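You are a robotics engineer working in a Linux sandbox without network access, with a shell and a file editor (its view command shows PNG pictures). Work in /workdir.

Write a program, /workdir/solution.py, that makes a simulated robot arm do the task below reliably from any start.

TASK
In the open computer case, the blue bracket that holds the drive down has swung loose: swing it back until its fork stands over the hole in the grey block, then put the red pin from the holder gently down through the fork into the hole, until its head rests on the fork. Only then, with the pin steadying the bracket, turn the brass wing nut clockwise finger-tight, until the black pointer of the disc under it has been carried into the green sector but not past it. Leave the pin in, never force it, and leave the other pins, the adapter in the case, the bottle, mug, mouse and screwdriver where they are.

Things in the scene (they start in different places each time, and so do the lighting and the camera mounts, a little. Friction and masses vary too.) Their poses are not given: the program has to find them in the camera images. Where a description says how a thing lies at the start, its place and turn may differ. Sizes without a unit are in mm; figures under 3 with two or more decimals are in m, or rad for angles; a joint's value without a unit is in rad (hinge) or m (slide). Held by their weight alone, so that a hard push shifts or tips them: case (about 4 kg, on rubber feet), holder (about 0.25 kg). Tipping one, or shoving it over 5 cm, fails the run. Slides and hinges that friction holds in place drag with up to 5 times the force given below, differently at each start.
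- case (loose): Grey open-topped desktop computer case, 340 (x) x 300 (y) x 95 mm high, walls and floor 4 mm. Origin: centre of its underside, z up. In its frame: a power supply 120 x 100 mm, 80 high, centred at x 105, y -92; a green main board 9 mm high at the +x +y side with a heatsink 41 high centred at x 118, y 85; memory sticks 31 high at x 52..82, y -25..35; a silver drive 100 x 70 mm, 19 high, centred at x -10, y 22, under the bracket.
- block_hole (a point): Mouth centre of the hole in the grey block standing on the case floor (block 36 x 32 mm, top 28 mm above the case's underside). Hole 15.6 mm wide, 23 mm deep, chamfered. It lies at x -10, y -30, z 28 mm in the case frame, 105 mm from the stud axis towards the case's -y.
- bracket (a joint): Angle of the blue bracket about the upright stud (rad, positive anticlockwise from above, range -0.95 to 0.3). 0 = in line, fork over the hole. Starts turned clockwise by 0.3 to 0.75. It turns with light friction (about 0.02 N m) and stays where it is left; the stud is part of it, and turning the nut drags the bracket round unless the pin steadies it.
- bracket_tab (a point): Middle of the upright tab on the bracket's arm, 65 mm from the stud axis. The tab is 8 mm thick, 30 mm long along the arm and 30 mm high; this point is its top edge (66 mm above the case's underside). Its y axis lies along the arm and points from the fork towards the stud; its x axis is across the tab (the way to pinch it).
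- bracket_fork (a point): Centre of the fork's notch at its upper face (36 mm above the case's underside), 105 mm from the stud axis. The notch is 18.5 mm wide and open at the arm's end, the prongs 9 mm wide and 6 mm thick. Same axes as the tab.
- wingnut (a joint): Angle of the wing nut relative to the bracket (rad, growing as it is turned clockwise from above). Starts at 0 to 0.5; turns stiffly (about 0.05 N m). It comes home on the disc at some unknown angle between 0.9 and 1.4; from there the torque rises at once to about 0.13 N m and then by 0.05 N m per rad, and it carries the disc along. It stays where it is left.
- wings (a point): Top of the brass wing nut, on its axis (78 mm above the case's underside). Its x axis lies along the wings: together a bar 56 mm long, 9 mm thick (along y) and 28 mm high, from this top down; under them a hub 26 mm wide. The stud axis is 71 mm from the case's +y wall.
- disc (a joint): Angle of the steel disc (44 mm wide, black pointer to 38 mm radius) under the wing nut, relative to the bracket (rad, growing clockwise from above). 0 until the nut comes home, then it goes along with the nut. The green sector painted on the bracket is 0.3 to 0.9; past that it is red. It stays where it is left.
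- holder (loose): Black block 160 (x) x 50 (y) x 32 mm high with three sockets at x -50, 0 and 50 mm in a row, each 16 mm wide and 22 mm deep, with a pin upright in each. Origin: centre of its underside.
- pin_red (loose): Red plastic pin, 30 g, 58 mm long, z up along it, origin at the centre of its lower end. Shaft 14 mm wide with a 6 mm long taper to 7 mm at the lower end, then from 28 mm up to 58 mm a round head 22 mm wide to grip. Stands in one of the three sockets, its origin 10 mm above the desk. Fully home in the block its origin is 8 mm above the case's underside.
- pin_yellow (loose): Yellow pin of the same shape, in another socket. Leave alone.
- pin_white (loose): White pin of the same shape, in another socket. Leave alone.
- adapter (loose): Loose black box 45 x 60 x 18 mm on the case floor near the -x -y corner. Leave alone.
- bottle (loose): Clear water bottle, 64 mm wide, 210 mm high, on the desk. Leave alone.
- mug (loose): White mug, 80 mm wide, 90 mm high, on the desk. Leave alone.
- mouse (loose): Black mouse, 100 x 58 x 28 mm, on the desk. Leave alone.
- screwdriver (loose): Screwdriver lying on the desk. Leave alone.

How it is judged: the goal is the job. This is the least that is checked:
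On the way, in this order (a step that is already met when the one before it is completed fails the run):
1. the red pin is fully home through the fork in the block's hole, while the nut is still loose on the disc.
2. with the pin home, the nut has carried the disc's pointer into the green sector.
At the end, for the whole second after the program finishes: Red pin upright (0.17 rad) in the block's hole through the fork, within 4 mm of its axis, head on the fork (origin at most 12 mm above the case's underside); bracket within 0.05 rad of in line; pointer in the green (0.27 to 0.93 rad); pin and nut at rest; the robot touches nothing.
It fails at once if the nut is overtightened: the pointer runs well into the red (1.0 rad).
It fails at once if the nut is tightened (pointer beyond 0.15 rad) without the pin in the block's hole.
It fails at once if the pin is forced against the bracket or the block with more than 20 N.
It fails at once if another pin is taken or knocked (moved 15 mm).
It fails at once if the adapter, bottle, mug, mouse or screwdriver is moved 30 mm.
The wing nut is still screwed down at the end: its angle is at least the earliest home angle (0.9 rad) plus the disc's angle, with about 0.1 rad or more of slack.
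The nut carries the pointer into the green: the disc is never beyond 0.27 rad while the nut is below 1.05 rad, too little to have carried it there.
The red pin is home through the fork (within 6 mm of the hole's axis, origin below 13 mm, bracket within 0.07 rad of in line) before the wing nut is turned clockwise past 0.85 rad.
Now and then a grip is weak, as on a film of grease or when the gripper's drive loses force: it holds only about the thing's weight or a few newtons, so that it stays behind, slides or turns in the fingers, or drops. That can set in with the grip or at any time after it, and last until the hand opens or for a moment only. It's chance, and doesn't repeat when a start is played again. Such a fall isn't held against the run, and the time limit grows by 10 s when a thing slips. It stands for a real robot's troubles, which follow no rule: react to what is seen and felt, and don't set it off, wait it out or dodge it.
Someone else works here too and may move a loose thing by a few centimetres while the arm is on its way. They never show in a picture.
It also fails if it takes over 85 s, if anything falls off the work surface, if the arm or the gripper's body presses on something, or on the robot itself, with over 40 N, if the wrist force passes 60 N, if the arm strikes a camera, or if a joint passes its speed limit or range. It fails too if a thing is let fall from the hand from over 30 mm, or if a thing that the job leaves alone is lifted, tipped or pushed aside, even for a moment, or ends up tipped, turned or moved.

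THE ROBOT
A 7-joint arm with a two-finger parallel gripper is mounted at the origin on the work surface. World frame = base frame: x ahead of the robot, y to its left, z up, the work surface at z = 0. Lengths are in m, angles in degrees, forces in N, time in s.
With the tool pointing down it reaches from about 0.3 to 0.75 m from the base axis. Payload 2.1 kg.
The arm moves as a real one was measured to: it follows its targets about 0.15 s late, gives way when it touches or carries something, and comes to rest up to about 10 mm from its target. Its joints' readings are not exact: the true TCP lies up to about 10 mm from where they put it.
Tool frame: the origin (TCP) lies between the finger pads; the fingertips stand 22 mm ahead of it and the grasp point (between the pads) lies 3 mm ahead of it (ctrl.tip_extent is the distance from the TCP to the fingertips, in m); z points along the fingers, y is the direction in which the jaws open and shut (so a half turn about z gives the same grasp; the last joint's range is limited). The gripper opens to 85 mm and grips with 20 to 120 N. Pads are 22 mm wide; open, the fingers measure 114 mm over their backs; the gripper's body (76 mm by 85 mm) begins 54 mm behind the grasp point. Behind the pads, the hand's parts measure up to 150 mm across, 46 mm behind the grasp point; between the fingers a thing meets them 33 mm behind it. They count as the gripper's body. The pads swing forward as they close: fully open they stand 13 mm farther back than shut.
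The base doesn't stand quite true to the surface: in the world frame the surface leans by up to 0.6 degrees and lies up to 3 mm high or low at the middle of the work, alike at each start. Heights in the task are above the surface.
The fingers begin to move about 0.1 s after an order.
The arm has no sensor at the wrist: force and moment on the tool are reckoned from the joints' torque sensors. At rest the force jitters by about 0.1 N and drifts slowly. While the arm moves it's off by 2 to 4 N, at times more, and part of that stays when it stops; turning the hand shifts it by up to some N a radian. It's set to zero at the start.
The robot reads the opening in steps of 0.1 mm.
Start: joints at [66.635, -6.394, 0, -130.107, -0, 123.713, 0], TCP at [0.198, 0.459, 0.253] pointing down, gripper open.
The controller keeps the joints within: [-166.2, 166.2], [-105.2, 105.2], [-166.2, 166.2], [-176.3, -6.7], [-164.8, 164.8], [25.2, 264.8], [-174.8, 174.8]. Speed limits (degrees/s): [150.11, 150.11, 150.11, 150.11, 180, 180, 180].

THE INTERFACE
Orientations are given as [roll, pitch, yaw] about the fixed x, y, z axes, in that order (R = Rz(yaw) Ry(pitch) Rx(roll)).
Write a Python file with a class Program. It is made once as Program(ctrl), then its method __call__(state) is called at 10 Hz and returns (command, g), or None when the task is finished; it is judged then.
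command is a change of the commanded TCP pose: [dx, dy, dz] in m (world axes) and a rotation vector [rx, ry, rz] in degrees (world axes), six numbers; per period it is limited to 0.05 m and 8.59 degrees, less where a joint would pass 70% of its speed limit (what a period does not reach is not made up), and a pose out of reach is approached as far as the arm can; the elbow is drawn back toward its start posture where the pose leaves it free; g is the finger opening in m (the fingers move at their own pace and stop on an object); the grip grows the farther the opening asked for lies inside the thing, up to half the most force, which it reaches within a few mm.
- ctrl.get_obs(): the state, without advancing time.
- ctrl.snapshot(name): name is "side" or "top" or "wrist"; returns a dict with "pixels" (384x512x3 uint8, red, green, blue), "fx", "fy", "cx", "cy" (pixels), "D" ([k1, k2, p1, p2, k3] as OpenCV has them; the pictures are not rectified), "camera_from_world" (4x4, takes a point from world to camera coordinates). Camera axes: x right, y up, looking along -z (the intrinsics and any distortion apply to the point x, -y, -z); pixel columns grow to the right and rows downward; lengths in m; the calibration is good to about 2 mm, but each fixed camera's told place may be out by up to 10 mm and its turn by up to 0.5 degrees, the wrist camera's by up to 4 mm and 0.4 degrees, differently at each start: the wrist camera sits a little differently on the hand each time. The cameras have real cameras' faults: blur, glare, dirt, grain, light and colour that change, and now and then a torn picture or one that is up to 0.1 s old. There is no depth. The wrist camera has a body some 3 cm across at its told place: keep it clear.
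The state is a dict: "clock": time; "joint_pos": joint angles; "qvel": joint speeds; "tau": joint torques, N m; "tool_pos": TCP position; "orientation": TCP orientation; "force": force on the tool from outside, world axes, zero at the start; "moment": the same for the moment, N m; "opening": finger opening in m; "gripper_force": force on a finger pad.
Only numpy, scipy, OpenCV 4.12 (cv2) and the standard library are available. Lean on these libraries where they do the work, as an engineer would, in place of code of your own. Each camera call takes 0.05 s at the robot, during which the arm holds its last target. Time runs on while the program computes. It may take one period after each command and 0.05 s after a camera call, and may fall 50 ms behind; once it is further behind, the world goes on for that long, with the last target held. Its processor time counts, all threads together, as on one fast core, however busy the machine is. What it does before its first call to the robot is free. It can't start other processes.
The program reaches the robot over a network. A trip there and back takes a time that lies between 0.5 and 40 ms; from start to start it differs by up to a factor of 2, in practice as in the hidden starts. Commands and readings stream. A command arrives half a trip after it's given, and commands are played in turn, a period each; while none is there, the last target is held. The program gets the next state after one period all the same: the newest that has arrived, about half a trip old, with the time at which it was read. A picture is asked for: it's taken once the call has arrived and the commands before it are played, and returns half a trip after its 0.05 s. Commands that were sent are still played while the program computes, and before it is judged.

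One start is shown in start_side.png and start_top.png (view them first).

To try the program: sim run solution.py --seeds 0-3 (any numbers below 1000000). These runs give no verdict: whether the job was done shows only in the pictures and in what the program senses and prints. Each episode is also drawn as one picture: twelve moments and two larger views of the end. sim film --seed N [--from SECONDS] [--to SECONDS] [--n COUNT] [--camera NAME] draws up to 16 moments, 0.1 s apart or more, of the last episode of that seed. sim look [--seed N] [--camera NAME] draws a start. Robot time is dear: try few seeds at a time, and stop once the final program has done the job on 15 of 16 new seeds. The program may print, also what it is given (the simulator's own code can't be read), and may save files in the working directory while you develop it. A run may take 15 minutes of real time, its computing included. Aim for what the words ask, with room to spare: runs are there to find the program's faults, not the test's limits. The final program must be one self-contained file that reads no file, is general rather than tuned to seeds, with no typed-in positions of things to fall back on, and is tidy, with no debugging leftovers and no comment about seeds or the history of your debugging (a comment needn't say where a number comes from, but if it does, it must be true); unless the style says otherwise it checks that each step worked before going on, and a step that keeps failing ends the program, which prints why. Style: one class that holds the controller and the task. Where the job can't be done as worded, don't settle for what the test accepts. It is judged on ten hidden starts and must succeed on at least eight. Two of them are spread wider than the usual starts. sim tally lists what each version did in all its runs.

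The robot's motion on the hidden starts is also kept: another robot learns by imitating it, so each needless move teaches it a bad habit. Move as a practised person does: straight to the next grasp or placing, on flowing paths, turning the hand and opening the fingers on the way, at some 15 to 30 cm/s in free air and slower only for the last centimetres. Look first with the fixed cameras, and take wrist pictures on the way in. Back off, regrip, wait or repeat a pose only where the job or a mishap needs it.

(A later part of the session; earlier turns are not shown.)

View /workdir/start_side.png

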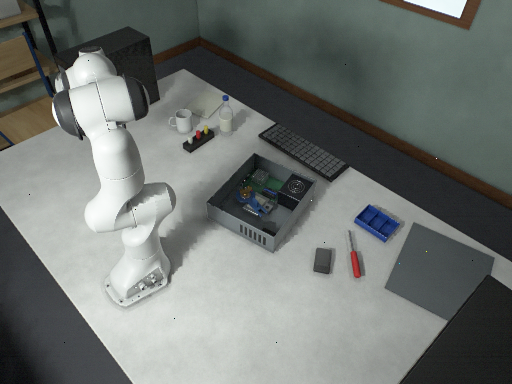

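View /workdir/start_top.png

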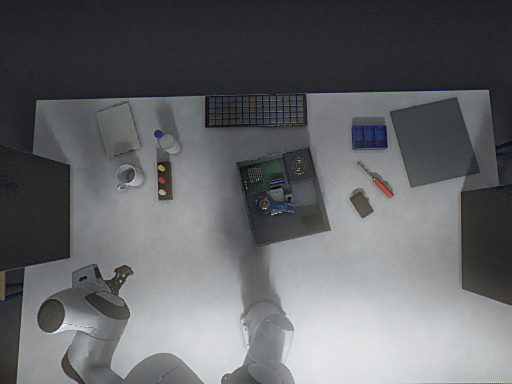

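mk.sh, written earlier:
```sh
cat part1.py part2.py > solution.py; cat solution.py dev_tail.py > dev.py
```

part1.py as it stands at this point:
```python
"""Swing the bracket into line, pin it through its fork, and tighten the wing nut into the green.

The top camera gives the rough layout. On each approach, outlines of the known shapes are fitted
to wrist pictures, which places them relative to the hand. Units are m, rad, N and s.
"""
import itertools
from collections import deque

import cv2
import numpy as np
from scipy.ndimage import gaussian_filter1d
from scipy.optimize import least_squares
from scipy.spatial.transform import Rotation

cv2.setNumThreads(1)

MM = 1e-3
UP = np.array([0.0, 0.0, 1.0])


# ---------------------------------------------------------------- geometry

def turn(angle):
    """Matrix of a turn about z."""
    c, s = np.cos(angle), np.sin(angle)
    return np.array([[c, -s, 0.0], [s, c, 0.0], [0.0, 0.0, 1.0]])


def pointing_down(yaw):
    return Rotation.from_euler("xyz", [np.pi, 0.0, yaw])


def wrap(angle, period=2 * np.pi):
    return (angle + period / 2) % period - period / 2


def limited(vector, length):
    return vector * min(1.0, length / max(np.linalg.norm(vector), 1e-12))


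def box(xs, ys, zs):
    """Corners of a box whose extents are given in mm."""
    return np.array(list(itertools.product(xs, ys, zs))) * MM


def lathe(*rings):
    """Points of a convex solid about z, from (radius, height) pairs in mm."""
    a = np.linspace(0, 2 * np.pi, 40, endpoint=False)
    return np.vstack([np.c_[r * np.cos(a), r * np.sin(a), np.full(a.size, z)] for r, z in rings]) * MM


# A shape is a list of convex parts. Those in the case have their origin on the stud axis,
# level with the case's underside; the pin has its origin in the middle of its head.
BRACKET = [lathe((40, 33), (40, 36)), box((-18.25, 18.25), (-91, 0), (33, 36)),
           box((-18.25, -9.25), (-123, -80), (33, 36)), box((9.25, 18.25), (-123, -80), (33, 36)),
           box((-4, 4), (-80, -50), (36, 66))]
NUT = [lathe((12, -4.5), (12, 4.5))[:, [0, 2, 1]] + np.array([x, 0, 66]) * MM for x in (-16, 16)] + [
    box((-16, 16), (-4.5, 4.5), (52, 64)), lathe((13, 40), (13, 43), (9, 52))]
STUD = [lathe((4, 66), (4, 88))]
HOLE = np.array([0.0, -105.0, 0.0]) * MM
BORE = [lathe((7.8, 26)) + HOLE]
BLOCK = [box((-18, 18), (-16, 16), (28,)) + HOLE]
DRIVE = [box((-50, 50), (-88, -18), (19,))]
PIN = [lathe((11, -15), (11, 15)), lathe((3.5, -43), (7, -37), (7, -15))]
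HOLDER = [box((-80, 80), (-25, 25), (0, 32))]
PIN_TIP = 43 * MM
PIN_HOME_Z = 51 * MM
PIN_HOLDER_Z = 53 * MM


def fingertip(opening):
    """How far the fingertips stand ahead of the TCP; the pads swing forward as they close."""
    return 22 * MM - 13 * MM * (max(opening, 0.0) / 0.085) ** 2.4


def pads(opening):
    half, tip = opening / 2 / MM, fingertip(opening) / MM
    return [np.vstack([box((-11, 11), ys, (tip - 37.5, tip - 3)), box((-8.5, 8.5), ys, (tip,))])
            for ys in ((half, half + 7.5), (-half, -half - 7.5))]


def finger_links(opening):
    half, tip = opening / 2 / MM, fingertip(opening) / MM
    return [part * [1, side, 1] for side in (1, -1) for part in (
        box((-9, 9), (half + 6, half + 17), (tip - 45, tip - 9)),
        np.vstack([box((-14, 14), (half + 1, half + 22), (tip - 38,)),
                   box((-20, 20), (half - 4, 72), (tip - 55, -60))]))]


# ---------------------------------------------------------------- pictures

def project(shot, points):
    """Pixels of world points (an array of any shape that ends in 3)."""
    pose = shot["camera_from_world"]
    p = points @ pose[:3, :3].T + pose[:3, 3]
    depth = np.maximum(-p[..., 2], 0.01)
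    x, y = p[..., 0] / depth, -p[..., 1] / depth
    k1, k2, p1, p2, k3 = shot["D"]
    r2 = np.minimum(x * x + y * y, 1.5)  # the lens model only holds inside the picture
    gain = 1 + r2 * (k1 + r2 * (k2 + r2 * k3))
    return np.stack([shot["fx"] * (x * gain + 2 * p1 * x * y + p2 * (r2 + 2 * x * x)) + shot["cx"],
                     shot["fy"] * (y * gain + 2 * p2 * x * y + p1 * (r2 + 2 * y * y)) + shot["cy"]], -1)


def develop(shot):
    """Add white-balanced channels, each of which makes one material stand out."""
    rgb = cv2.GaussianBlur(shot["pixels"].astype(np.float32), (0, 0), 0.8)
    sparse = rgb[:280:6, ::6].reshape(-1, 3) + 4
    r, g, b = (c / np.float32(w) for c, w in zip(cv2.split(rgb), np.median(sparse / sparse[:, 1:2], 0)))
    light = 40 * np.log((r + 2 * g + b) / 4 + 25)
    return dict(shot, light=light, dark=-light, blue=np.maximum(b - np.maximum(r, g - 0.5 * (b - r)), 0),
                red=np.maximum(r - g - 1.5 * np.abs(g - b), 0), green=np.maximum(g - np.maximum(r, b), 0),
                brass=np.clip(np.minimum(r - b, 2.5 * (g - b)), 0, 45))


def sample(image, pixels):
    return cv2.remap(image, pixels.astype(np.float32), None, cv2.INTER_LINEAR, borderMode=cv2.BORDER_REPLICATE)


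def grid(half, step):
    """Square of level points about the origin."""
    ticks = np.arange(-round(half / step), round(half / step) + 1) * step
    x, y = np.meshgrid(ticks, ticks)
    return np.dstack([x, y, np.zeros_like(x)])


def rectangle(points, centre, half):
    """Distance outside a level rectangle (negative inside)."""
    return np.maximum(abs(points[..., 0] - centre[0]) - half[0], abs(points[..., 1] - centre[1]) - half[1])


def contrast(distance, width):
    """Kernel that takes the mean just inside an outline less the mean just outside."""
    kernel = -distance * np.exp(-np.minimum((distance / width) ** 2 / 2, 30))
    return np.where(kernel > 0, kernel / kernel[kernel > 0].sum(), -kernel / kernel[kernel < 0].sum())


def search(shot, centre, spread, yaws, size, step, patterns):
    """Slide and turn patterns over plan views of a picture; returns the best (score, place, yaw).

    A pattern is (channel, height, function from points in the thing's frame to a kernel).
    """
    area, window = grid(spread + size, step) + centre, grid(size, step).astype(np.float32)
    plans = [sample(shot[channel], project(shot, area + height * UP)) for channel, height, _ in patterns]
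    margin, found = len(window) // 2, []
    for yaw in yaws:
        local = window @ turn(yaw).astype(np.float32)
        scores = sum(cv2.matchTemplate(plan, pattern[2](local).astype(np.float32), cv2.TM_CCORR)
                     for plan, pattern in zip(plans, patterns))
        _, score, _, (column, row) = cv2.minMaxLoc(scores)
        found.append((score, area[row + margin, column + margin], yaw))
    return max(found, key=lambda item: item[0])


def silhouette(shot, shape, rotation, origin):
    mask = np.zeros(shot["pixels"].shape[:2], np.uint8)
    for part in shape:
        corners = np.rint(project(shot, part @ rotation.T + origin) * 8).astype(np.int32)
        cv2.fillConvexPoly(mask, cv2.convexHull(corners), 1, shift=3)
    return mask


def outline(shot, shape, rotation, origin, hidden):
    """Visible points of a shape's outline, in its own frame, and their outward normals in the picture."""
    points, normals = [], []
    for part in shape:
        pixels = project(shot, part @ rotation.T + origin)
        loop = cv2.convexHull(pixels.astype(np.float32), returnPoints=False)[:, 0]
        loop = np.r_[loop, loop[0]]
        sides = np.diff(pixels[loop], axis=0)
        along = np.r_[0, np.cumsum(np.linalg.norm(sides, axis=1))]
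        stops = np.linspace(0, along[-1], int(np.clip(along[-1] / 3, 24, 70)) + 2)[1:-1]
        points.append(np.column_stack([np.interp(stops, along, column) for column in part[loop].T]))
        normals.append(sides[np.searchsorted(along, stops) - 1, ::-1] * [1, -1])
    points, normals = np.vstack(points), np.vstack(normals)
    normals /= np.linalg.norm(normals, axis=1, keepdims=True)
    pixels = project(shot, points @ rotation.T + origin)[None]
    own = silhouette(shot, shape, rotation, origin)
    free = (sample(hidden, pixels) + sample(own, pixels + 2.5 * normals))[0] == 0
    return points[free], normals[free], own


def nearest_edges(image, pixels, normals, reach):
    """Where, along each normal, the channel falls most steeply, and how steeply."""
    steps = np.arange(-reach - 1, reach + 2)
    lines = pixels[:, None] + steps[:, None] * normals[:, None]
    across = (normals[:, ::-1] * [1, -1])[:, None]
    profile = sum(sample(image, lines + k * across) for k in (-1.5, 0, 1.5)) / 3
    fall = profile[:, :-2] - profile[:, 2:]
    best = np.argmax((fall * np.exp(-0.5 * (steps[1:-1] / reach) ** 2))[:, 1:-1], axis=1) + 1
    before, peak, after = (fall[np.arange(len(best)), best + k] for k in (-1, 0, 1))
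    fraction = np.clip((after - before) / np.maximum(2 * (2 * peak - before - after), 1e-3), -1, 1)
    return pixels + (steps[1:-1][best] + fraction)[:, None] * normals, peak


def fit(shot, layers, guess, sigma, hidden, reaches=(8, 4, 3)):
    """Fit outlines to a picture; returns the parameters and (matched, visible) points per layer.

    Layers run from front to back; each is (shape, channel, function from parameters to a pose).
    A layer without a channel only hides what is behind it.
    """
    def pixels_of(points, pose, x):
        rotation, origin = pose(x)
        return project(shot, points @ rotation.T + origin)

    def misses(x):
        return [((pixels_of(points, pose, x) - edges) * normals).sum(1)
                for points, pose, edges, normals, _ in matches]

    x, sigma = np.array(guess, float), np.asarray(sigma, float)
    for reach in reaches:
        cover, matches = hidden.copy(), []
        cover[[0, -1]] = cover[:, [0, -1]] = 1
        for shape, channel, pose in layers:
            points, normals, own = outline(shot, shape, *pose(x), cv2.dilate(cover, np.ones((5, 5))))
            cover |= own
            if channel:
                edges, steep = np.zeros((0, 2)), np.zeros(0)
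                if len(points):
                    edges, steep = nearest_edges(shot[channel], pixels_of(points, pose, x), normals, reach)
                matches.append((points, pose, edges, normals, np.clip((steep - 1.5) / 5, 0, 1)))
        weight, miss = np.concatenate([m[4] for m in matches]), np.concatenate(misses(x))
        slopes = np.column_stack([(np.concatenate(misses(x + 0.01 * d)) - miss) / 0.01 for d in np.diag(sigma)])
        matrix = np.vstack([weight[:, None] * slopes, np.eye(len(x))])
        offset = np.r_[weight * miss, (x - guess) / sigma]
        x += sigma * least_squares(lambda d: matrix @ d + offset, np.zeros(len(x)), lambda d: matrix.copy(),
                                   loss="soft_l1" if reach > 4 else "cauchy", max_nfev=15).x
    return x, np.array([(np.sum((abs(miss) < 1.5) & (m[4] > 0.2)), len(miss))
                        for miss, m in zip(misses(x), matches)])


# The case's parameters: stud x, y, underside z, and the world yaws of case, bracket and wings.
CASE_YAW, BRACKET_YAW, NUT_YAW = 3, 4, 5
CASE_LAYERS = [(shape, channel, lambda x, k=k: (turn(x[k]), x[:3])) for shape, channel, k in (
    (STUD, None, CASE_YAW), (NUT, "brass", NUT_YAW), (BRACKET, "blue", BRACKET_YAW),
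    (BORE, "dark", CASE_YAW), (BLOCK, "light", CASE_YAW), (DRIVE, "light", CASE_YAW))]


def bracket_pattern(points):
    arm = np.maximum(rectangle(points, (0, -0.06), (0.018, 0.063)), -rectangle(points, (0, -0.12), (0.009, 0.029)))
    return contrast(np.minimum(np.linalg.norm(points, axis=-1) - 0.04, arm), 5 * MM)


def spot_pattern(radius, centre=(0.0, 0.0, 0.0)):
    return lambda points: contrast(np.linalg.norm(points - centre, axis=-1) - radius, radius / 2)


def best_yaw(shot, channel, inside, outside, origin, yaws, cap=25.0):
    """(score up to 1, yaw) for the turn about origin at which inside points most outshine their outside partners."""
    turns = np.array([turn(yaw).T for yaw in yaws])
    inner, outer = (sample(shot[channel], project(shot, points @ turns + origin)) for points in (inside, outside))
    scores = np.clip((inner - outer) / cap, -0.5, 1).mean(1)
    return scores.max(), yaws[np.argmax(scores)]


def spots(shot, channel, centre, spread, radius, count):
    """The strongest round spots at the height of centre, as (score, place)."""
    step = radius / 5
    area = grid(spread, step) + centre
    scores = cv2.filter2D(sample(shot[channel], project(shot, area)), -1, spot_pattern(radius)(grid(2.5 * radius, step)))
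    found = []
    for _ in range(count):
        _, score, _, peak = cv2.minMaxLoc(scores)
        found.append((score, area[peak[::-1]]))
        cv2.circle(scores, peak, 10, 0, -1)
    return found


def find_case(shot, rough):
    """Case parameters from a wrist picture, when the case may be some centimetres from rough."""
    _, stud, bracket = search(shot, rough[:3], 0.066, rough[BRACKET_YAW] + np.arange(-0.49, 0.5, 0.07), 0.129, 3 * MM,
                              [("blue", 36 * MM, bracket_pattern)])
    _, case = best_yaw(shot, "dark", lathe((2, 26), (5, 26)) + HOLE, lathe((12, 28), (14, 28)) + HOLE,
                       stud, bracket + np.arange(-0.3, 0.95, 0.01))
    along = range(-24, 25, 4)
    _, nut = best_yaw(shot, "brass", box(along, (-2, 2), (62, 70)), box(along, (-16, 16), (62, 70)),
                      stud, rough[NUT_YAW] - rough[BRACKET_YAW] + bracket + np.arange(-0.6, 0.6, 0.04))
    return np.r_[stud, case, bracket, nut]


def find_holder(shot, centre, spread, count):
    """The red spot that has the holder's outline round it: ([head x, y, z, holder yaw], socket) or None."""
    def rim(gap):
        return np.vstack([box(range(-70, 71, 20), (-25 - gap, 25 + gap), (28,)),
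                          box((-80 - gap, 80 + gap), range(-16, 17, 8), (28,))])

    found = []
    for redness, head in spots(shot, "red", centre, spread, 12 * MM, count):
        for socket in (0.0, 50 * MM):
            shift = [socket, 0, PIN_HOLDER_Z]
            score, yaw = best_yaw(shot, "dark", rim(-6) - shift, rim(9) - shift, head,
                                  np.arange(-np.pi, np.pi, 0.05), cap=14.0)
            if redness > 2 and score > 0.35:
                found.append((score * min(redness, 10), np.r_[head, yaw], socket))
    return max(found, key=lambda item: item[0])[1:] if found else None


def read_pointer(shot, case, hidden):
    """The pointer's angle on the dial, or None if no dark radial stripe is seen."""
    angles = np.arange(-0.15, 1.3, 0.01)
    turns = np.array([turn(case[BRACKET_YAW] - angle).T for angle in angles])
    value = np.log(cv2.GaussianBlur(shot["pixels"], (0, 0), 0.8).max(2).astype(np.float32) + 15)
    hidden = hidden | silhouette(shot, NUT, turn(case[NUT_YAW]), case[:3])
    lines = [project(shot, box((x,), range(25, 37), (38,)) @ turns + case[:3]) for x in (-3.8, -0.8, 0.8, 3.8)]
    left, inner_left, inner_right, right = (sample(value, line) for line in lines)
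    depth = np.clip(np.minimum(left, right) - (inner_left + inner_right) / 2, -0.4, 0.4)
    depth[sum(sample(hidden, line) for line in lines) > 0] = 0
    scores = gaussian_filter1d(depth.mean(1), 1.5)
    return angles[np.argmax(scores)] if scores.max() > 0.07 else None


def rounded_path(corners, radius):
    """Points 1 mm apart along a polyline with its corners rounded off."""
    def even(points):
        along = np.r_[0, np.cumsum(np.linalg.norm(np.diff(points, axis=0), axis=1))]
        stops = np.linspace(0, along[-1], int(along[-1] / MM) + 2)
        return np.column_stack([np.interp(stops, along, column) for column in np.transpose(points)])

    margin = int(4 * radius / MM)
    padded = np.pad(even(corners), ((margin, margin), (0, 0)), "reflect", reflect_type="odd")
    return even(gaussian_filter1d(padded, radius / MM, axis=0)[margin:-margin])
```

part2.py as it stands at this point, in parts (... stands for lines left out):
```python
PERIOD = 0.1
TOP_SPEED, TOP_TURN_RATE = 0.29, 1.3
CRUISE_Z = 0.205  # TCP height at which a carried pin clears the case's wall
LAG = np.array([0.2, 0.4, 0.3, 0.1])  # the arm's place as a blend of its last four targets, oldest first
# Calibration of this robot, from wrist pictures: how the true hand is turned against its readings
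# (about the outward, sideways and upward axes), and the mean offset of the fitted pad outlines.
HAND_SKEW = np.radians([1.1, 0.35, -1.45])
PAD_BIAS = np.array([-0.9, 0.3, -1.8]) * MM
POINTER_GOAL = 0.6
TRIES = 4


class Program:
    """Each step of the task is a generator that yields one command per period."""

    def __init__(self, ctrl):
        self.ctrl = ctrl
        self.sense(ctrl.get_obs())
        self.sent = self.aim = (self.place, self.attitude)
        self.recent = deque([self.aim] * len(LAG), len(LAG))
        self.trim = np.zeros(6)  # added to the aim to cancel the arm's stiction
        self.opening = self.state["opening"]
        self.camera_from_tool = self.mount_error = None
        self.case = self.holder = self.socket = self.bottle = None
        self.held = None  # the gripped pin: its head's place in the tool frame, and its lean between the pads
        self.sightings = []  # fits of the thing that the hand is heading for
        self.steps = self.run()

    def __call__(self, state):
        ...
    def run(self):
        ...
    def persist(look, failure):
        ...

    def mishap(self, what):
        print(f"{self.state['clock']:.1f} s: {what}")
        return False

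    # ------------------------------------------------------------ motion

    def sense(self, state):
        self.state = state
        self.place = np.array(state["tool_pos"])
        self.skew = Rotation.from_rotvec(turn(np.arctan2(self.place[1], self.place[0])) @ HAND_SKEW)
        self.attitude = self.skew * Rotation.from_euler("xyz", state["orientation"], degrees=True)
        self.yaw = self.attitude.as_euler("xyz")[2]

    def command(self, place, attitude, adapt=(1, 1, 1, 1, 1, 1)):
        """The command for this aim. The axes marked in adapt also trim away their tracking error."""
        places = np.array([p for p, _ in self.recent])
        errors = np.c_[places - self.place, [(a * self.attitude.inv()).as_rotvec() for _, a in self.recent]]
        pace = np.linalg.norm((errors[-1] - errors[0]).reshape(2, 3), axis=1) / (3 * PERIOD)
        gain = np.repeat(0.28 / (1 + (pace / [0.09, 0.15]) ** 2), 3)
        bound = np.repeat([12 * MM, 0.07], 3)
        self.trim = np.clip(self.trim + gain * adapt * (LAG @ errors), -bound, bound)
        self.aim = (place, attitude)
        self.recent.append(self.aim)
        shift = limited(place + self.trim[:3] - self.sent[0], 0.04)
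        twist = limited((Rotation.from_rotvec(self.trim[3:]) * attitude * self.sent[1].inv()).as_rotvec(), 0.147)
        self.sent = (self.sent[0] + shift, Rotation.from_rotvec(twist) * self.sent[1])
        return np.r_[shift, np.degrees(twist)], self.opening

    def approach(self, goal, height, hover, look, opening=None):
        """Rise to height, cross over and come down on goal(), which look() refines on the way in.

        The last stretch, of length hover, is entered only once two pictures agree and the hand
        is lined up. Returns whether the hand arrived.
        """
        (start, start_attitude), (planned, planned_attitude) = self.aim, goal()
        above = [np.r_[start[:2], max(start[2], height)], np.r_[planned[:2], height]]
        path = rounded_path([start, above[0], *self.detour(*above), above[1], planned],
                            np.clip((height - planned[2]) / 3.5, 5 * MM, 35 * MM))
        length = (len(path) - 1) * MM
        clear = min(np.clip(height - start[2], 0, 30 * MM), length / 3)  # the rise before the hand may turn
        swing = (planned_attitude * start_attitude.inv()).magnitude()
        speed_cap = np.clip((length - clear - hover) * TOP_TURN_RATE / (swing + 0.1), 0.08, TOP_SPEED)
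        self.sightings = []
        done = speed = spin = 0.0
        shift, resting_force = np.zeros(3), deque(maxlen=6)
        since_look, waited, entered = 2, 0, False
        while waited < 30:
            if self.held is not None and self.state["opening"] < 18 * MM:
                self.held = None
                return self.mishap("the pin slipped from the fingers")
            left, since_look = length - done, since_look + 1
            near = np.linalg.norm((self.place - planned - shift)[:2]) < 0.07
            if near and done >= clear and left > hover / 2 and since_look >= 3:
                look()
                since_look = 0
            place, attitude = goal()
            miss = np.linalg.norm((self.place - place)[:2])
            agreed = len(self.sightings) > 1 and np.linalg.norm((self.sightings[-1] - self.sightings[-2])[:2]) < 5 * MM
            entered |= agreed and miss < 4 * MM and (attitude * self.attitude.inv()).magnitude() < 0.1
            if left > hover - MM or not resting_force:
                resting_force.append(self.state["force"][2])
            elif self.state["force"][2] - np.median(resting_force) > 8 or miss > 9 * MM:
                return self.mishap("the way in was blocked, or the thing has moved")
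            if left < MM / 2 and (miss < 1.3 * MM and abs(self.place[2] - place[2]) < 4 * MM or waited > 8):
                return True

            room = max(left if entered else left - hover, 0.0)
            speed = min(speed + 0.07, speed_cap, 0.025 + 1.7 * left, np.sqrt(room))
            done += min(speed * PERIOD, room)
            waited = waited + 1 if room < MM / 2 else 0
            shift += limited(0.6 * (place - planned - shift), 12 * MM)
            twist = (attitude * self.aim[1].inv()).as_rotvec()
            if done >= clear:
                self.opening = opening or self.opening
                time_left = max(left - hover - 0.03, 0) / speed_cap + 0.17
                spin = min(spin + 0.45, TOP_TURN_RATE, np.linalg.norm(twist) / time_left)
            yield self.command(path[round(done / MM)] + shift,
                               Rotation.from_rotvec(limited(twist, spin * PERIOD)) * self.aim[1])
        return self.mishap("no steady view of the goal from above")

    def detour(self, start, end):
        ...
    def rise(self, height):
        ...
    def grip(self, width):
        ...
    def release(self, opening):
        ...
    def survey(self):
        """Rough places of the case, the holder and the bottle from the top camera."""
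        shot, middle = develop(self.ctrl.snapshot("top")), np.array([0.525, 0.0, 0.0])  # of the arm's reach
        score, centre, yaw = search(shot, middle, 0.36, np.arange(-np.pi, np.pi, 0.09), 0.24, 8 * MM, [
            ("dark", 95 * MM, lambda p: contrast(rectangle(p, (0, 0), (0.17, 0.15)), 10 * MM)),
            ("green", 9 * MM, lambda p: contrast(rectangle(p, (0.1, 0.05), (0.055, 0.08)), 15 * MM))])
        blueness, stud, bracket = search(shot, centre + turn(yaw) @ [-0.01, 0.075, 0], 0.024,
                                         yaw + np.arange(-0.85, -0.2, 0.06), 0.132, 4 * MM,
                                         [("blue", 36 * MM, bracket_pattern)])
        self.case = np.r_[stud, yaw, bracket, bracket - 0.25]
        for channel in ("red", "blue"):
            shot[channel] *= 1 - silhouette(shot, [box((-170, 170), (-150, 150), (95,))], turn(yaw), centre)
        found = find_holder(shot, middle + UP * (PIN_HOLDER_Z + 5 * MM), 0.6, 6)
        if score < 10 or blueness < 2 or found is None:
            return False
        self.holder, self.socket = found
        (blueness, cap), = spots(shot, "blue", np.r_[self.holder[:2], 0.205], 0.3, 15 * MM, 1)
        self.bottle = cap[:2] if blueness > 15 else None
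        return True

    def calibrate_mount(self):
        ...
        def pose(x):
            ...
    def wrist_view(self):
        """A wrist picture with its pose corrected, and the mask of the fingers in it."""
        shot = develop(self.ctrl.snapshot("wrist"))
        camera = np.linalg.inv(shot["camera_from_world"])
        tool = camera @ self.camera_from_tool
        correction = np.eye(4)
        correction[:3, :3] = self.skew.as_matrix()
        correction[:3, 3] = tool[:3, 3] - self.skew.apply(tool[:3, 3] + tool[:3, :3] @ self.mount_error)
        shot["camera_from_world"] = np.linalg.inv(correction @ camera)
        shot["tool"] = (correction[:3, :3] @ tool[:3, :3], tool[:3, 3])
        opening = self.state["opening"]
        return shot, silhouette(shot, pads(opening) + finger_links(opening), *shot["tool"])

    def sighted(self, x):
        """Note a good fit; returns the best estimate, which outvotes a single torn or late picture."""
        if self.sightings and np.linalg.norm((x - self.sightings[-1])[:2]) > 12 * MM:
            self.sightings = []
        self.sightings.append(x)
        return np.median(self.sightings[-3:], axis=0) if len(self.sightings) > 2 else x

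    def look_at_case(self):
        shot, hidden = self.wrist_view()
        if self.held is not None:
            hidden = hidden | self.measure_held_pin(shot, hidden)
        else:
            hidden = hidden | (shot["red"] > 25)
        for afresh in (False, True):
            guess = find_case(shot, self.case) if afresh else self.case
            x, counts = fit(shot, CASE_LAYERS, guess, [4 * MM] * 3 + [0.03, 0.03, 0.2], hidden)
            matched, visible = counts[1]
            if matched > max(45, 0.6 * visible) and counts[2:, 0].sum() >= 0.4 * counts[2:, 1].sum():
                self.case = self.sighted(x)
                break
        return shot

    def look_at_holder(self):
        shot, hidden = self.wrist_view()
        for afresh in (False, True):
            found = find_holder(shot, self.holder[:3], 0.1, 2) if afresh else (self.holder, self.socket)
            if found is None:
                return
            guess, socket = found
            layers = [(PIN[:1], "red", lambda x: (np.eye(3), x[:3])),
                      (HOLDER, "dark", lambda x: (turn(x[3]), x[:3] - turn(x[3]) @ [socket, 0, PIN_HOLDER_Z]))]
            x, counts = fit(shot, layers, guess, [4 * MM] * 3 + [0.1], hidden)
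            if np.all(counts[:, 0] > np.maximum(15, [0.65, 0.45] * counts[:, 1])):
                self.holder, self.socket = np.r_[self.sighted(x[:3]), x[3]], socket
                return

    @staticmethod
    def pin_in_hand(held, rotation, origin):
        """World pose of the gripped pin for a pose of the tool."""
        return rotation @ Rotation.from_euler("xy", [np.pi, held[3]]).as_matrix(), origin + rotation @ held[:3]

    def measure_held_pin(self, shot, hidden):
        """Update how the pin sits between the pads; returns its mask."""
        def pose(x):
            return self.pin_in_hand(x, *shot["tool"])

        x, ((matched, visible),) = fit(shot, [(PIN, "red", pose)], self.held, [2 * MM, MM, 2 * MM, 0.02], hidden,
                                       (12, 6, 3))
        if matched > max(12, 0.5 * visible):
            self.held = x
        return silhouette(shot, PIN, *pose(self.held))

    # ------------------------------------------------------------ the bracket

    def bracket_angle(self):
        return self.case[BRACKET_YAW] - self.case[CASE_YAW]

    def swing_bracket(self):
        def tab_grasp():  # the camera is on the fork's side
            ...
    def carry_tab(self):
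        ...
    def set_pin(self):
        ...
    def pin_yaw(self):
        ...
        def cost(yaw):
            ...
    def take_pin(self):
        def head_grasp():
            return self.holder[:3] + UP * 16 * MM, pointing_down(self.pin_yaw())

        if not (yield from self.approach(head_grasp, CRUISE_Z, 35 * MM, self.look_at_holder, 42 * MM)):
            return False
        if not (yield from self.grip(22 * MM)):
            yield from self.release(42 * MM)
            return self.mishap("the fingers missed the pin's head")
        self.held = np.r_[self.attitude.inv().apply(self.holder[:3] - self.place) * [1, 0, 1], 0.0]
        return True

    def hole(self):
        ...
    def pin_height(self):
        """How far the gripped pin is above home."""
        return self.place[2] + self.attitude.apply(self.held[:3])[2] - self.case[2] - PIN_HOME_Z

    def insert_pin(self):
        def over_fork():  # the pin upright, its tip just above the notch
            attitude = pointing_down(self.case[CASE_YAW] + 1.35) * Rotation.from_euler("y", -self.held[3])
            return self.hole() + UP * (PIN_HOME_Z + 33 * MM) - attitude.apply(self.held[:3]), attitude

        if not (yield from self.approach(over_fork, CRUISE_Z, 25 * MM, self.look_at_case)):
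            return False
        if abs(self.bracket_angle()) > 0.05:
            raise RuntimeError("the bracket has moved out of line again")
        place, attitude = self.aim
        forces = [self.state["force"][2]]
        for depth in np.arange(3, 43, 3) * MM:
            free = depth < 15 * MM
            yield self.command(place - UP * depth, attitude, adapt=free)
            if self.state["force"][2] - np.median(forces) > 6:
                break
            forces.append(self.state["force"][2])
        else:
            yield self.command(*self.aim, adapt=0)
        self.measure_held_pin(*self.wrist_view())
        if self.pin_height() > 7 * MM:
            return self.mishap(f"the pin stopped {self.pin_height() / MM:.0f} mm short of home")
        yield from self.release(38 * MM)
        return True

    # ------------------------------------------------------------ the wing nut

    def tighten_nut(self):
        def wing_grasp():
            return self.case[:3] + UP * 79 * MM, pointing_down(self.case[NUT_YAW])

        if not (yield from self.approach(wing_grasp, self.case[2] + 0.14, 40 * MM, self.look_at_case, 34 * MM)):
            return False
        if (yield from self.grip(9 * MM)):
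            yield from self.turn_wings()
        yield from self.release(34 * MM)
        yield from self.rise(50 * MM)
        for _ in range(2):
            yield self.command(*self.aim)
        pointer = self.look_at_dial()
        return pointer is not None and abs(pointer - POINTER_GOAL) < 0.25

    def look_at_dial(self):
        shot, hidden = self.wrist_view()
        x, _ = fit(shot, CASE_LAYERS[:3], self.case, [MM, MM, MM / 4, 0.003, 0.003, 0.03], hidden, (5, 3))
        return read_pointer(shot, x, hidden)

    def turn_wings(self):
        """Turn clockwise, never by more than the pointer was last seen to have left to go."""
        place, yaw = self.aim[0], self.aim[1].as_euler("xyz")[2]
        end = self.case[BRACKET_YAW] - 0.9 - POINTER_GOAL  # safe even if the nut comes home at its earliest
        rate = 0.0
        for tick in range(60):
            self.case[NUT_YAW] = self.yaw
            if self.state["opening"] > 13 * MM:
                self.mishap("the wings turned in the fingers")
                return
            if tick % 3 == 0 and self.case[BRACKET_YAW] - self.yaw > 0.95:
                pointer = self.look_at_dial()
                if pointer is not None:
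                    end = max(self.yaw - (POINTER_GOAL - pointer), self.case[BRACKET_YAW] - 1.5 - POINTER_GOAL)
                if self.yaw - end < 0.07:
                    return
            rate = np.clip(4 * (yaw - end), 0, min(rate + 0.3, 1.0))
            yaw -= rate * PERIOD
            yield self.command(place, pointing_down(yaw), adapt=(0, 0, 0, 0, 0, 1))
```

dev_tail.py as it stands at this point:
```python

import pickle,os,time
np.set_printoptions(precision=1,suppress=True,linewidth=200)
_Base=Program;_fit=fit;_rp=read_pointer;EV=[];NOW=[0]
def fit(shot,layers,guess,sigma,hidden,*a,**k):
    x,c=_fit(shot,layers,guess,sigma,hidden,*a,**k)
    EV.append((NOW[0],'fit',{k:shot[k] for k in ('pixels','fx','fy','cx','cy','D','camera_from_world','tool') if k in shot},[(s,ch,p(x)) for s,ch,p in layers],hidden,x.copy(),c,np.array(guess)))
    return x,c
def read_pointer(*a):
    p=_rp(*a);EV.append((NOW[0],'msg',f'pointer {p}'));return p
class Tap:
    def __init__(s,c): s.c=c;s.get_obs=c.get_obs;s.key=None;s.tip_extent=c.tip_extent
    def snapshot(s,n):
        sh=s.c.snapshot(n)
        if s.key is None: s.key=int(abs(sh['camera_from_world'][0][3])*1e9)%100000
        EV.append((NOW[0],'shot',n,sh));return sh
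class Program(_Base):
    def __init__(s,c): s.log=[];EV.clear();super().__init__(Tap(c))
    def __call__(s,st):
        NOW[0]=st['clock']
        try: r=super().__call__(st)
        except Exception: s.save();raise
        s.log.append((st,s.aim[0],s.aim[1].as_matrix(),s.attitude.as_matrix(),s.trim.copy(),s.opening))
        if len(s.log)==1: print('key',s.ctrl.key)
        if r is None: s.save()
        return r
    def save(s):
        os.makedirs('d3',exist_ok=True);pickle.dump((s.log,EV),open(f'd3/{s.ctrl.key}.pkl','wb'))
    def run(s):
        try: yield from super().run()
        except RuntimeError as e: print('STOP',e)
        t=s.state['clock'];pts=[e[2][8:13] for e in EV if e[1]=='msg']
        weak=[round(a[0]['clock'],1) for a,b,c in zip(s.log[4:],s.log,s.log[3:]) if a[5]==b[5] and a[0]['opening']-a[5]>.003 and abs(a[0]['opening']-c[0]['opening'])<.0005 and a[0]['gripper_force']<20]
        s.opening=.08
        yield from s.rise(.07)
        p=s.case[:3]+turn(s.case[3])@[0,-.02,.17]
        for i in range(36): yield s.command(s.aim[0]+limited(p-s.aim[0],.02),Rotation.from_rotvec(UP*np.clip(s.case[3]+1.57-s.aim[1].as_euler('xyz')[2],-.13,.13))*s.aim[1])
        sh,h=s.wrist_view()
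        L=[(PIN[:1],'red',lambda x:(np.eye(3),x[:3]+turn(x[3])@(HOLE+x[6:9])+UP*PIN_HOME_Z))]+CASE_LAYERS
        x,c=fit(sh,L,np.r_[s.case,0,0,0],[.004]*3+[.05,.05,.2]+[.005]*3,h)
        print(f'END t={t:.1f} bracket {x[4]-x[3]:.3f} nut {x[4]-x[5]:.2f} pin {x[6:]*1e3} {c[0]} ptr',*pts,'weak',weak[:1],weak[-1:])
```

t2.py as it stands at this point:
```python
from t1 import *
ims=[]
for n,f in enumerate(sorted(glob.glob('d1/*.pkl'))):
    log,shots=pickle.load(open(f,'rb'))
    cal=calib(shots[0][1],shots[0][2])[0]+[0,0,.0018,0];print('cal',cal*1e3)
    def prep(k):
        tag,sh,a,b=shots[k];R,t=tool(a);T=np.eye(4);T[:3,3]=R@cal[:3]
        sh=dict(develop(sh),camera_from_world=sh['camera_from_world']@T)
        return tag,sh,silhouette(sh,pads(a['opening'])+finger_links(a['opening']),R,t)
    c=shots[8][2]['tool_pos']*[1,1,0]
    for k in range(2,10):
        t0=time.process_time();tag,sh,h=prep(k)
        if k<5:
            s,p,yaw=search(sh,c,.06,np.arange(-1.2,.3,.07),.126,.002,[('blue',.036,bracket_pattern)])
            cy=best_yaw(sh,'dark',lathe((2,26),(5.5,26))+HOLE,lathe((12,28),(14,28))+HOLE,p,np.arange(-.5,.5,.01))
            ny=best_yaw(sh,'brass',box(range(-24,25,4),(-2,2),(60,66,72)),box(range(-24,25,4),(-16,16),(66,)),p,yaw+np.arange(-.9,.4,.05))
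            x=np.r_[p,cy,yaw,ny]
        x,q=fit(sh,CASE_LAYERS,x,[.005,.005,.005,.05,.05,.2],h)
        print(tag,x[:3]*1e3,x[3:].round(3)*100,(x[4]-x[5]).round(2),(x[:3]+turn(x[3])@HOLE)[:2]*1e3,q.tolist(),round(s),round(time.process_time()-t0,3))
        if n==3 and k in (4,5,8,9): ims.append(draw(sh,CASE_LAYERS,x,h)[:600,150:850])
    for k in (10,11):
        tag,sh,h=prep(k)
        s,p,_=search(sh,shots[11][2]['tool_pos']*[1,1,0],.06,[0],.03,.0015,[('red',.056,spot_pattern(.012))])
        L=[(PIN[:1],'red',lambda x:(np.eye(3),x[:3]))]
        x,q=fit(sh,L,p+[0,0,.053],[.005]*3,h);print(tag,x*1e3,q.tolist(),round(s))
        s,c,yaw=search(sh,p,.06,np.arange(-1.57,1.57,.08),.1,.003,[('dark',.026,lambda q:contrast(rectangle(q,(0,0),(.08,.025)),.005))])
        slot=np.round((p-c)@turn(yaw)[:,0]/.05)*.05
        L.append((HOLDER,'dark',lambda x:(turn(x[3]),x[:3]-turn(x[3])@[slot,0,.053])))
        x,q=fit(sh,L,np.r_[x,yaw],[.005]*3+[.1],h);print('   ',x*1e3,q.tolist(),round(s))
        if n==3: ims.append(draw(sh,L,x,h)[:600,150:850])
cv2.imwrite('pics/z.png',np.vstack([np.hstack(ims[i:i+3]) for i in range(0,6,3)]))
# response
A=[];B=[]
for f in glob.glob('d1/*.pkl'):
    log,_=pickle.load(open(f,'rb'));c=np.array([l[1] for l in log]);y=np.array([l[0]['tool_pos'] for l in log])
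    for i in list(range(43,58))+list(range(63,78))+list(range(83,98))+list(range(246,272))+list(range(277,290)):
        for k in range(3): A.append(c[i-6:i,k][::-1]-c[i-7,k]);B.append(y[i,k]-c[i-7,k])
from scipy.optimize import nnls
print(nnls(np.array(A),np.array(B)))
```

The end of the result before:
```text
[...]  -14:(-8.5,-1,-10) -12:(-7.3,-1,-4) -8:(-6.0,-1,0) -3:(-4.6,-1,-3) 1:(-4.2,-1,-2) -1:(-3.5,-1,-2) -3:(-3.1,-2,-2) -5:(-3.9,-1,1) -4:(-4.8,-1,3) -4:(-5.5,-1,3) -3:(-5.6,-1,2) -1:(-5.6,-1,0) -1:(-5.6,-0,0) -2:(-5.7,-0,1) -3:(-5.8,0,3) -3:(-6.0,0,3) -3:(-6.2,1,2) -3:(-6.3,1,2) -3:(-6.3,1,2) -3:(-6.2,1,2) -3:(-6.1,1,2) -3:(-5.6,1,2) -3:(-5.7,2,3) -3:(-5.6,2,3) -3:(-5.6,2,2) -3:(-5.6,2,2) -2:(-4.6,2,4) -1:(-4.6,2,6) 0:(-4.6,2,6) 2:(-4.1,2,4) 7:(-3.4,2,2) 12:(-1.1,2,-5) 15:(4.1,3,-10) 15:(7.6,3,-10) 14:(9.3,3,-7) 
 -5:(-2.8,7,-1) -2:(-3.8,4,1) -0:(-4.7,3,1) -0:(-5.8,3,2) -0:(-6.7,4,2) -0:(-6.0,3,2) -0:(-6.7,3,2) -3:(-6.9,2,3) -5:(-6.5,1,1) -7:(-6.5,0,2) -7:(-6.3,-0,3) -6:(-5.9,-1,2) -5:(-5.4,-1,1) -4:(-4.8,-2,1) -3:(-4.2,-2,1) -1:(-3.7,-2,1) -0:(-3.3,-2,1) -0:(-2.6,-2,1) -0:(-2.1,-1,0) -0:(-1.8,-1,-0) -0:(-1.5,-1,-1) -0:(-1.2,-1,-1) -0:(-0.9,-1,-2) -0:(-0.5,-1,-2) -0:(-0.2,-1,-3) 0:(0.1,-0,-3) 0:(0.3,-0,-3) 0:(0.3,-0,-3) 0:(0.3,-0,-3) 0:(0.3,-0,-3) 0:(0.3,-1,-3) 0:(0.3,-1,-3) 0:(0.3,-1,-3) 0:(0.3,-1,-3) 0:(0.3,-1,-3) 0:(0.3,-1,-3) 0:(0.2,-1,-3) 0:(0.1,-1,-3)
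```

```bash
cd /workdir; cat > ed.py <<'E'
class F:
    def __init__(s,n): s.n=n;s.t=open(n).read()
    def rep(s,a,b):
        assert s.t.count(a)==1,(s.t.count(a),a);s.t=s.t.replace(a,b)
    def span(s,a,b,new):
        i=s.t.index(a);j=s.t.index(b,i) if b else len(s.t);s.t=s.t[:i]+new+s.t[j:]
    def save(s): open(s.n,'w').write(s.t)
E
python3 - <<'E'
from ed import F
f=F('part1.py')
f.rep("from scipy.optimize import least_squares\n","")
f.span("def fit(","# The case's parameters",'''def rigid(rotation, pivot, shift):
    """4x4 matrix of a rotation about pivot followed by a shift."""
    return np.vstack([np.c_[rotation.as_matrix(), pivot - rotation.apply(pivot) + shift], [0, 0, 0, 1]])


def fit(shot, layers, guess, sigma, hidden, reaches=(9, 5, 3)):
    """Fit outlines to a picture; returns the parameters and (matched, visible) points per layer.

    Layers run from front to back; each is (shape, channel, function from parameters to a pose),
    and one without a channel only hides what is behind it. Also solved for are the picture's age,
    which counts while the hand moves, and how far blur has swollen each layer's outline.
    """
    pivot, velocity, spin = shot.get("motion", np.zeros((3, 3)))
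    noise = 1.2 + 15 * np.linalg.norm(velocity) + np.linalg.norm(spin)  # pixels

    def aged(x):
        then = rigid(Rotation.from_rotvec(spin * x[-1]), pivot, velocity * x[-1])
        return dict(shot, camera_from_world=shot["camera_from_world"] @ then)

    def pixels_of(view, points, pose, x):
        rotation, origin = pose(x[:-1])
        return project(view, points @ rotation.T + origin)

    def misses(x):
        view = aged(x)
        return np.concatenate([((pixels_of(view, points, pose, x) - edges) * normals).sum(1)
                               for points, pose, edges, normals, _ in matches])

    guess, sigma = np.r_[guess, 0.0], np.r_[sigma, 0.035]
    x = guess.copy()
    for reach in reaches:
        view, cover, matches = aged(x), hidden.copy(), []
        cover[[0, -1]] = cover[:, [0, -1]] = 1
        for shape, channel, pose in layers:
            points, normals, own = outline(view, shape, *pose(x[:-1]), cv2.dilate(cover, np.ones((5, 5))))
            cover |= own
            if channel:
                edges, steep = np.zeros((0, 2)), np.zeros(0)
                if len(points):
                    edges, steep = nearest_edges(shot[channel], pixels_of(view, points, pose, x), normals, reach)
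                matches.append((points, pose, edges, normals, np.clip((steep - 1.5) / 5, 0, 1)))
        strength, miss = np.concatenate([match[4] for match in matches]), misses(x)
        member = np.repeat(np.eye(len(matches)), [len(match[0]) for match in matches], axis=0)
        slopes = np.column_stack([(misses(x + 0.01 * d) - miss) / 0.01 for d in np.diag(sigma)] + [0.6 * member])
        prior, left = np.r_[(x - guess) / sigma, np.zeros(len(matches))], miss
        for scale in np.geomspace(reach, max(reach / 5, 0.8), 8):  # reweighted least squares, Cauchy loss
            weighted = slopes.T * strength / (1 + (left / scale) ** 2) / noise ** 2
            step = -np.linalg.solve(weighted @ slopes + np.eye(len(prior)), weighted @ miss + prior)
            left = miss + slopes @ step
        x += sigma * step[:len(x)]
    return x[:-1], np.c_[((abs(left) < 1.5) & (strength > 0.2)) @ member, member.sum(0)].astype(int)


''')
f.rep("BORE = [lathe((7.8, 26)) + HOLE]\n","")
f.span("CASE_LAYERS = ","def bracket_pattern",'''

def case_layers(shot, case):
    """The case's parts, front to back. Of the hole, the dark floor is used, as far as the mouth shows it."""
    eye = (np.linalg.inv(shot["camera_from_world"])[:3, 3] - case[:3]) @ turn(case[CASE_YAW]) - HOLE
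    mouth = lathe((7.8, 0))[:, :2] / MM
    _, floor = cv2.intersectConvexConvex(np.float32(mouth), np.float32(0.9 * mouth + limited(21 * eye[:2] / eye[2], 9)))
    floor = np.c_[floor[:, 0], np.full(len(floor), 26)] * MM + HOLE
    return [(shape, channel, lambda x, k=k: (turn(x[k]), x[:3])) for shape, channel, k in (
        (STUD, None, CASE_YAW), (NUT, "brass", NUT_YAW), (BRACKET, "blue", BRACKET_YAW),
        ([floor], "dark", CASE_YAW), (BLOCK, "light", CASE_YAW), (DRIVE, "light", CASE_YAW))]


''')
f.span("    along = range(-24","def find_holder",'''    return np.r_[stud, case, bracket, rough[NUT_YAW] - rough[BRACKET_YAW] + bracket]


''')
f.save()
f=F('part2.py')
f.rep("POINTER_GOAL =","STICTION = np.array([4.5, 1.5, 1.5]) * MM  # how far friction keeps the hand from its target, on the same axes\nPOINTER_GOAL =")
f.rep("        self.sense(ctrl.get_obs())","        self.state = None\n        self.sense(ctrl.get_obs())")
f.rep("""        self.trim = np.zeros(6)  # added to the aim to cancel the arm's stiction
""","""        self.drag = np.zeros(3)  # the way friction holds the hand back, -1 to 1 on each axis
        self.trim = np.zeros(6)  # added to the aim to cancel what error remains
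""")
f.span("    def sense(","    def approach",'''    def sense(self, state):
        place = np.array(state["tool_pos"])
        self.arm_axes = turn(np.arctan2(place[1], place[0]))
        self.skew = Rotation.from_rotvec(self.arm_axes @ HAND_SKEW)
        attitude = self.skew * Rotation.from_euler("xyz", state["orientation"], degrees=True)
        self.velocity = np.zeros((2, 3))
        if self.state is not None:
            elapsed = max(state["clock"] - self.state["clock"], PERIOD)
            self.velocity = np.array([place - self.place, (attitude * self.attitude.inv()).as_rotvec()]) / elapsed
        self.state, self.place, self.attitude, self.yaw = state, place, attitude, attitude.as_euler("xyz")[2]

    def command(self, place, attitude, adapt=1.0):
        """The command for this aim. Tracking error is trimmed away on the axes that adapt marks."""
        errors = np.array([np.r_[p - self.place, (a * self.attitude.inv()).as_rotvec()] for p, a in self.recent])
        pace = (errors[-1] - errors[0]).reshape(2, 3) / (3 * PERIOD) / [[0.03, 0.03, 0.08], [0.15] * 3]
        gain = np.repeat(0.28 / (1 + (pace ** 2).sum(1)), 3)
        outward, sideways, upward = step = (place - self.aim[0]) @ self.arm_axes
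        bound = np.repeat([10 * MM, 0.07], 3)
        self.trim[:3] *= np.exp(-np.hypot(outward, sideways) / 0.05)
        self.trim = np.clip(self.trim + gain * adapt * (LAG @ errors), -bound, bound)
        # The shoulder turns the same way to reach out as to reach down.
        self.drag = np.clip(self.drag + (step - [upward, 0, 0]) / (3 * MM), -1, 1)
        lead = self.arm_axes @ (STICTION * self.drag - [0.16 * upward, 0, 0])
        self.aim = (place, attitude)
        self.recent.append(self.aim)
        shift = limited(place + lead + self.trim[:3] - self.sent[0], 0.04)
        twist = limited((Rotation.from_rotvec(self.trim[3:]) * attitude * self.sent[1].inv()).as_rotvec(), 0.147)
        self.sent = (self.sent[0] + shift, Rotation.from_rotvec(twist) * self.sent[1])
        return np.r_[shift, np.degrees(twist)], self.opening

''')
f.rep("look, opening=None):","look, opening=None, stop=True):")
f.rep("""        above = [np""","""        if np.linalg.norm((planned - start)[:2]) < 30 * MM:
            height = min(height, planned[2] + hover + 25 * MM)
        above = [np""")
f.rep("left > hover / 2 and","left > 12 * MM and")
f.rep("agreed and miss < 4 * MM","agreed and miss < 6 * MM")
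f.rep("magnitude() < 0.1\n","magnitude() < 0.2\n")
f.rep("or miss > 9 * MM","or miss > 10 * MM")
f.rep("""            if left < MM / 2 and (miss < 1.3 * MM and abs(self.place[2] - place[2]) < 4 * MM or waited > 8):
""","""            level = not stop or abs(self.place[2] - place[2]) < 7 * MM
            if left < MM / 2 and (miss < 1.8 * MM and level or waited > 8):
""")
f.rep("""0.025 + 1.7 * left, np.sqrt(room))""","""0.04 + 4 * done, 0.02 + 1.7 * left, np.sqrt(room))""")
f.span("        correction = np.eye(4)","        opening = self.state[\"opening\"]\n        return shot",'''        correction = rigid(self.skew, tool[:3, 3], -tool[:3, :3] @ self.mount_error)
        shot.update(camera_from_world=np.linalg.inv(correction @ camera), motion=(tool[:3, 3], *self.velocity),
                    tool=(self.skew.as_matrix() @ tool[:3, :3], tool[:3, 3]))
''')
f.span("    def sighted(","    # ------------------------------------------------------------ the bracket",'''    def look_at_case(self):
        shot, hidden = self.wrist_view()
        if self.held is not None:
            hidden = hidden | self.measure_held_pin(shot, hidden)
        else:
            hidden = hidden | (shot["red"] > 25)
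        for afresh in (False, True):
            guess = find_case(shot, self.case) if afresh else self.case
            x, counts = fit(shot, case_layers(shot, guess), guess, [4 * MM, 4 * MM, 2 * MM, 0.03, 0.03, 0.15], hidden)
            (bracket, bracket_visible), (fixed, fixed_visible) = counts[1], counts[2:].sum(0)
            if bracket > max(45, 0.65 * bracket_visible) and fixed >= 0.3 * fixed_visible:
                self.case = x
                self.sightings.append(x[:2])
                break

    def look_at_holder(self):
        shot, hidden = self.wrist_view()
        for afresh in (False, True):
            found = find_holder(shot, self.holder[:3], 0.1, 2) if afresh else (self.holder, self.socket)
            if found is None:
                return
            guess, socket = found
            layers = [(PIN[:1], "red", lambda x: (np.eye(3), x[:3])),
                      (HOLDER, "dark", lambda x: (turn(x[3]), x[:3] - turn(x[3]) @ [socket, 0, PIN_HOLDER_Z]))]
            x, counts = fit(shot, layers, guess, [4 * MM, 4 * MM, 2 * MM, 0.1], hidden)
            if np.all(counts[:, 0] > np.maximum(15, [0.7, 0.55] * counts[:, 1])):
                self.holder, self.socket = x, socket
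                self.sightings.append(x[:2])
                return

    def measure_held_pin(self, shot, hidden):
        """Update where the pin sits between the pads; returns its mask."""
        rotation, origin = shot["tool"]

        def pose(x):
            return rotation @ np.diag([1, -1, -1]), origin + rotation @ x

        x, ((matched, visible),) = fit(dict(shot, motion=np.zeros((3, 3))), [(PIN, "red", pose)], self.held,
                                       [MM, MM, 1.5 * MM], hidden, (16, 8, 3))
        if matched > max(12, 0.5 * visible):
            self.held = x
        return silhouette(shot, PIN, *pose(self.held))

''')
f.rep("np.r_[self.attitude.inv().apply(self.holder[:3] - self.place) * [1, 0, 1], 0.0]","self.attitude.inv().apply(self.holder[:3] - self.place) * [1, 0, 1]")
f.rep(' * Rotation.from_euler("y", -self.held[3])','')
f.t=f.t.replace("self.held[:3]","self.held").replace("the gripped pin: its head's place in the tool frame, and its lean between the pads","the gripped pin's head, in the tool frame")
f.rep("25 * MM, self.look_at_case))","25 * MM, self.look_at_case, stop=False))")
f.rep("        self.holder, self.socket = found\n","        self.holder, self.socket = found\n        self.holder[2] = PIN_HOLDER_Z\n")
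f.span("        place, attitude = self.aim\n        forces","        self.measure_held_pin(*",'''        yield from self.lower_pin()
''')
f.rep("""        yield from self.release(38 * MM)
        return True
""","""        yield from self.release(38 * MM)
        return True

    def lower_pin(self):
        \"\"\"Lower slowly, letting the taper steer the hand, until a light push meets resistance.\"\"\"
        forces, pressed = deque([self.state["force"][2]], 8), 0
        for _ in range(40):
            place, attitude = self.aim
            push, height = self.state["force"][2] - np.median(forces), self.pin_height()
            pressed = pressed + 1 if push > 3 and self.velocity[0, 2] > -8 * MM else 0
            if pressed > (0 if height < 4 * MM else 4) or height < -6 * MM:
                return
            free = height > 24 * MM
            if push < 2:
                forces.append(self.state["force"][2])
            give = np.zeros(2) if free else 0.4 * (self.place - place)[:2]
            yield self.command(place + np.r_[give, np.clip(0.6 * (push - 5.5), -2.2, 3) * MM], attitude,
                               adapt=(free, free, 0, free, free, free))
""")
f.rep("CASE_LAYERS[:3], self.case, [MM, MM, MM / 4, 0.003, 0.003, 0.03]","case_layers(shot, self.case)[:3], self.case, [MM, MM, MM / 2, 0.01, 0.01, 0.05]")
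f.rep("""            yield from self.turn_wings()
""","""            if (yield from self.turn_wings()):
                yield from self.ease_off()
""")
f.rep("""                self.mishap("the wings turned in the fingers")
                return
""","""                return self.mishap("the wings turned in the fingers")
""")
f.rep("""                if self.yaw - end < 0.07:
                    return
            rate = np.clip(4 * (yaw - end), 0, min(rate + 0.3, 1.0))""","""            if self.yaw - end < 0.06:
                return True
            rate = np.clip(6 * (yaw - end), 0, min(rate + 0.35, 1.1))""")
f.t+='''        return self.mishap("the nut would not turn")

    def ease_off(self):
        """Turn back by the fork's play: the nut has dragged the bracket against the pin and leaned it over."""
        place, end = self.aim[0], self.aim[1].as_euler("xyz")[2]
        farthest = self.yaw
        for tick in range(10):
            farthest = min(farthest, self.yaw)
            if self.yaw - farthest > 0.018:
                break
            yield self.command(place, pointing_down(end + 0.05 + 0.012 * tick), adapt=0)
        self.case[NUT_YAW] = self.yaw
'''
f.save()
f=F('dev_tail.py');f.rep("+CASE_LAYERS","+case_layers(sh,s.case)");f.rep("[.005]*3,h)","[.005,.005,.002],h)");f.save()
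E
sh mk.sh; sim run dev.py --seeds 0-5 | grep -v -e drawn -e printed | sed 's/(forces.*limit)//'
```

```text
seed 0: ran (28.15 s, 0.07 s of it while the program computed)
  peaks : {'wrist_N': 9.16, 'joint_speed': 0.49}
    key 76989
    Done: bracket in line, pin home, pointer in the green.
    END t=22.6 bracket -0.010 nut 1.64 pin [-1.3  0.8 -0. ] [32 38] ptr 0.050 0.310 0.490 0.530 weak [] []
seed 1: ran (31.23 s, 0.07 s of it while the program computed)
  peaks : {'wrist_N': 8.77, 'joint_speed': 0.52}
    key 94512
    Done: bracket in line, pin home, pointer in the green.
    END t=25.7 bracket -0.019 nut 1.92 pin [-1.4  0.5 -0.4] [38 38] ptr 0.060 0.130 0.400 0.520 0.520 weak [11.5] [16.5]
seed 2: ran (31.62 s, 0.07 s of it while the program computed)
  peaks : {'wrist_N': 10.0, 'joint_speed': 0.52}
    key 19803
    Done: bracket in line, pin home, pointer in the green.
    END t=26.0 bracket -0.028 nut 1.74 pin [-4.6  1.  -0.5] [38 38] ptr 0.110 0.310 0.490 0.540 weak [] []
seed 3: ran (31.47 s, 0.06 s of it while the program computed)
  peaks : {'wrist_N': 10.31, 'joint_speed': 0.51}
    key 77467
    Done: bracket in line, pin home, pointer in the green.
    END t=25.9 bracket -0.030 nut 1.80 pin [-5.1  0.9 -0.4] [38 38] ptr 0.060 0.060 0.240 0.490 0.540 weak [16.3] [16.3]
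seed 4: ran (30.37 s)
  peaks : {'wrist_N': 8.84, 'joint_speed': 0.51}
    key 54579
    Done: bracket in line, pin home, pointer in the green.
    END t=24.8 bracket -0.029 nut 1.56 pin [-5.2  1.2 -0.4] [38 38] ptr 0.230 0.450 0.530 0.530 weak [] []
seed 5: ran (29.03 s, 0.05 s of it while the program computed)
  peaks : {'wrist_N': 9.06, 'joint_speed': 0.47}
    key 33337
    Done: bracket in line, pin home, pointer in the green.
    END t=23.4 bracket -0.016 nut 1.70 pin [-1.2  0.7 -0.4] [38 38] ptr 0.070 0.290 0.470 0.530 weak [] []
6 run
```

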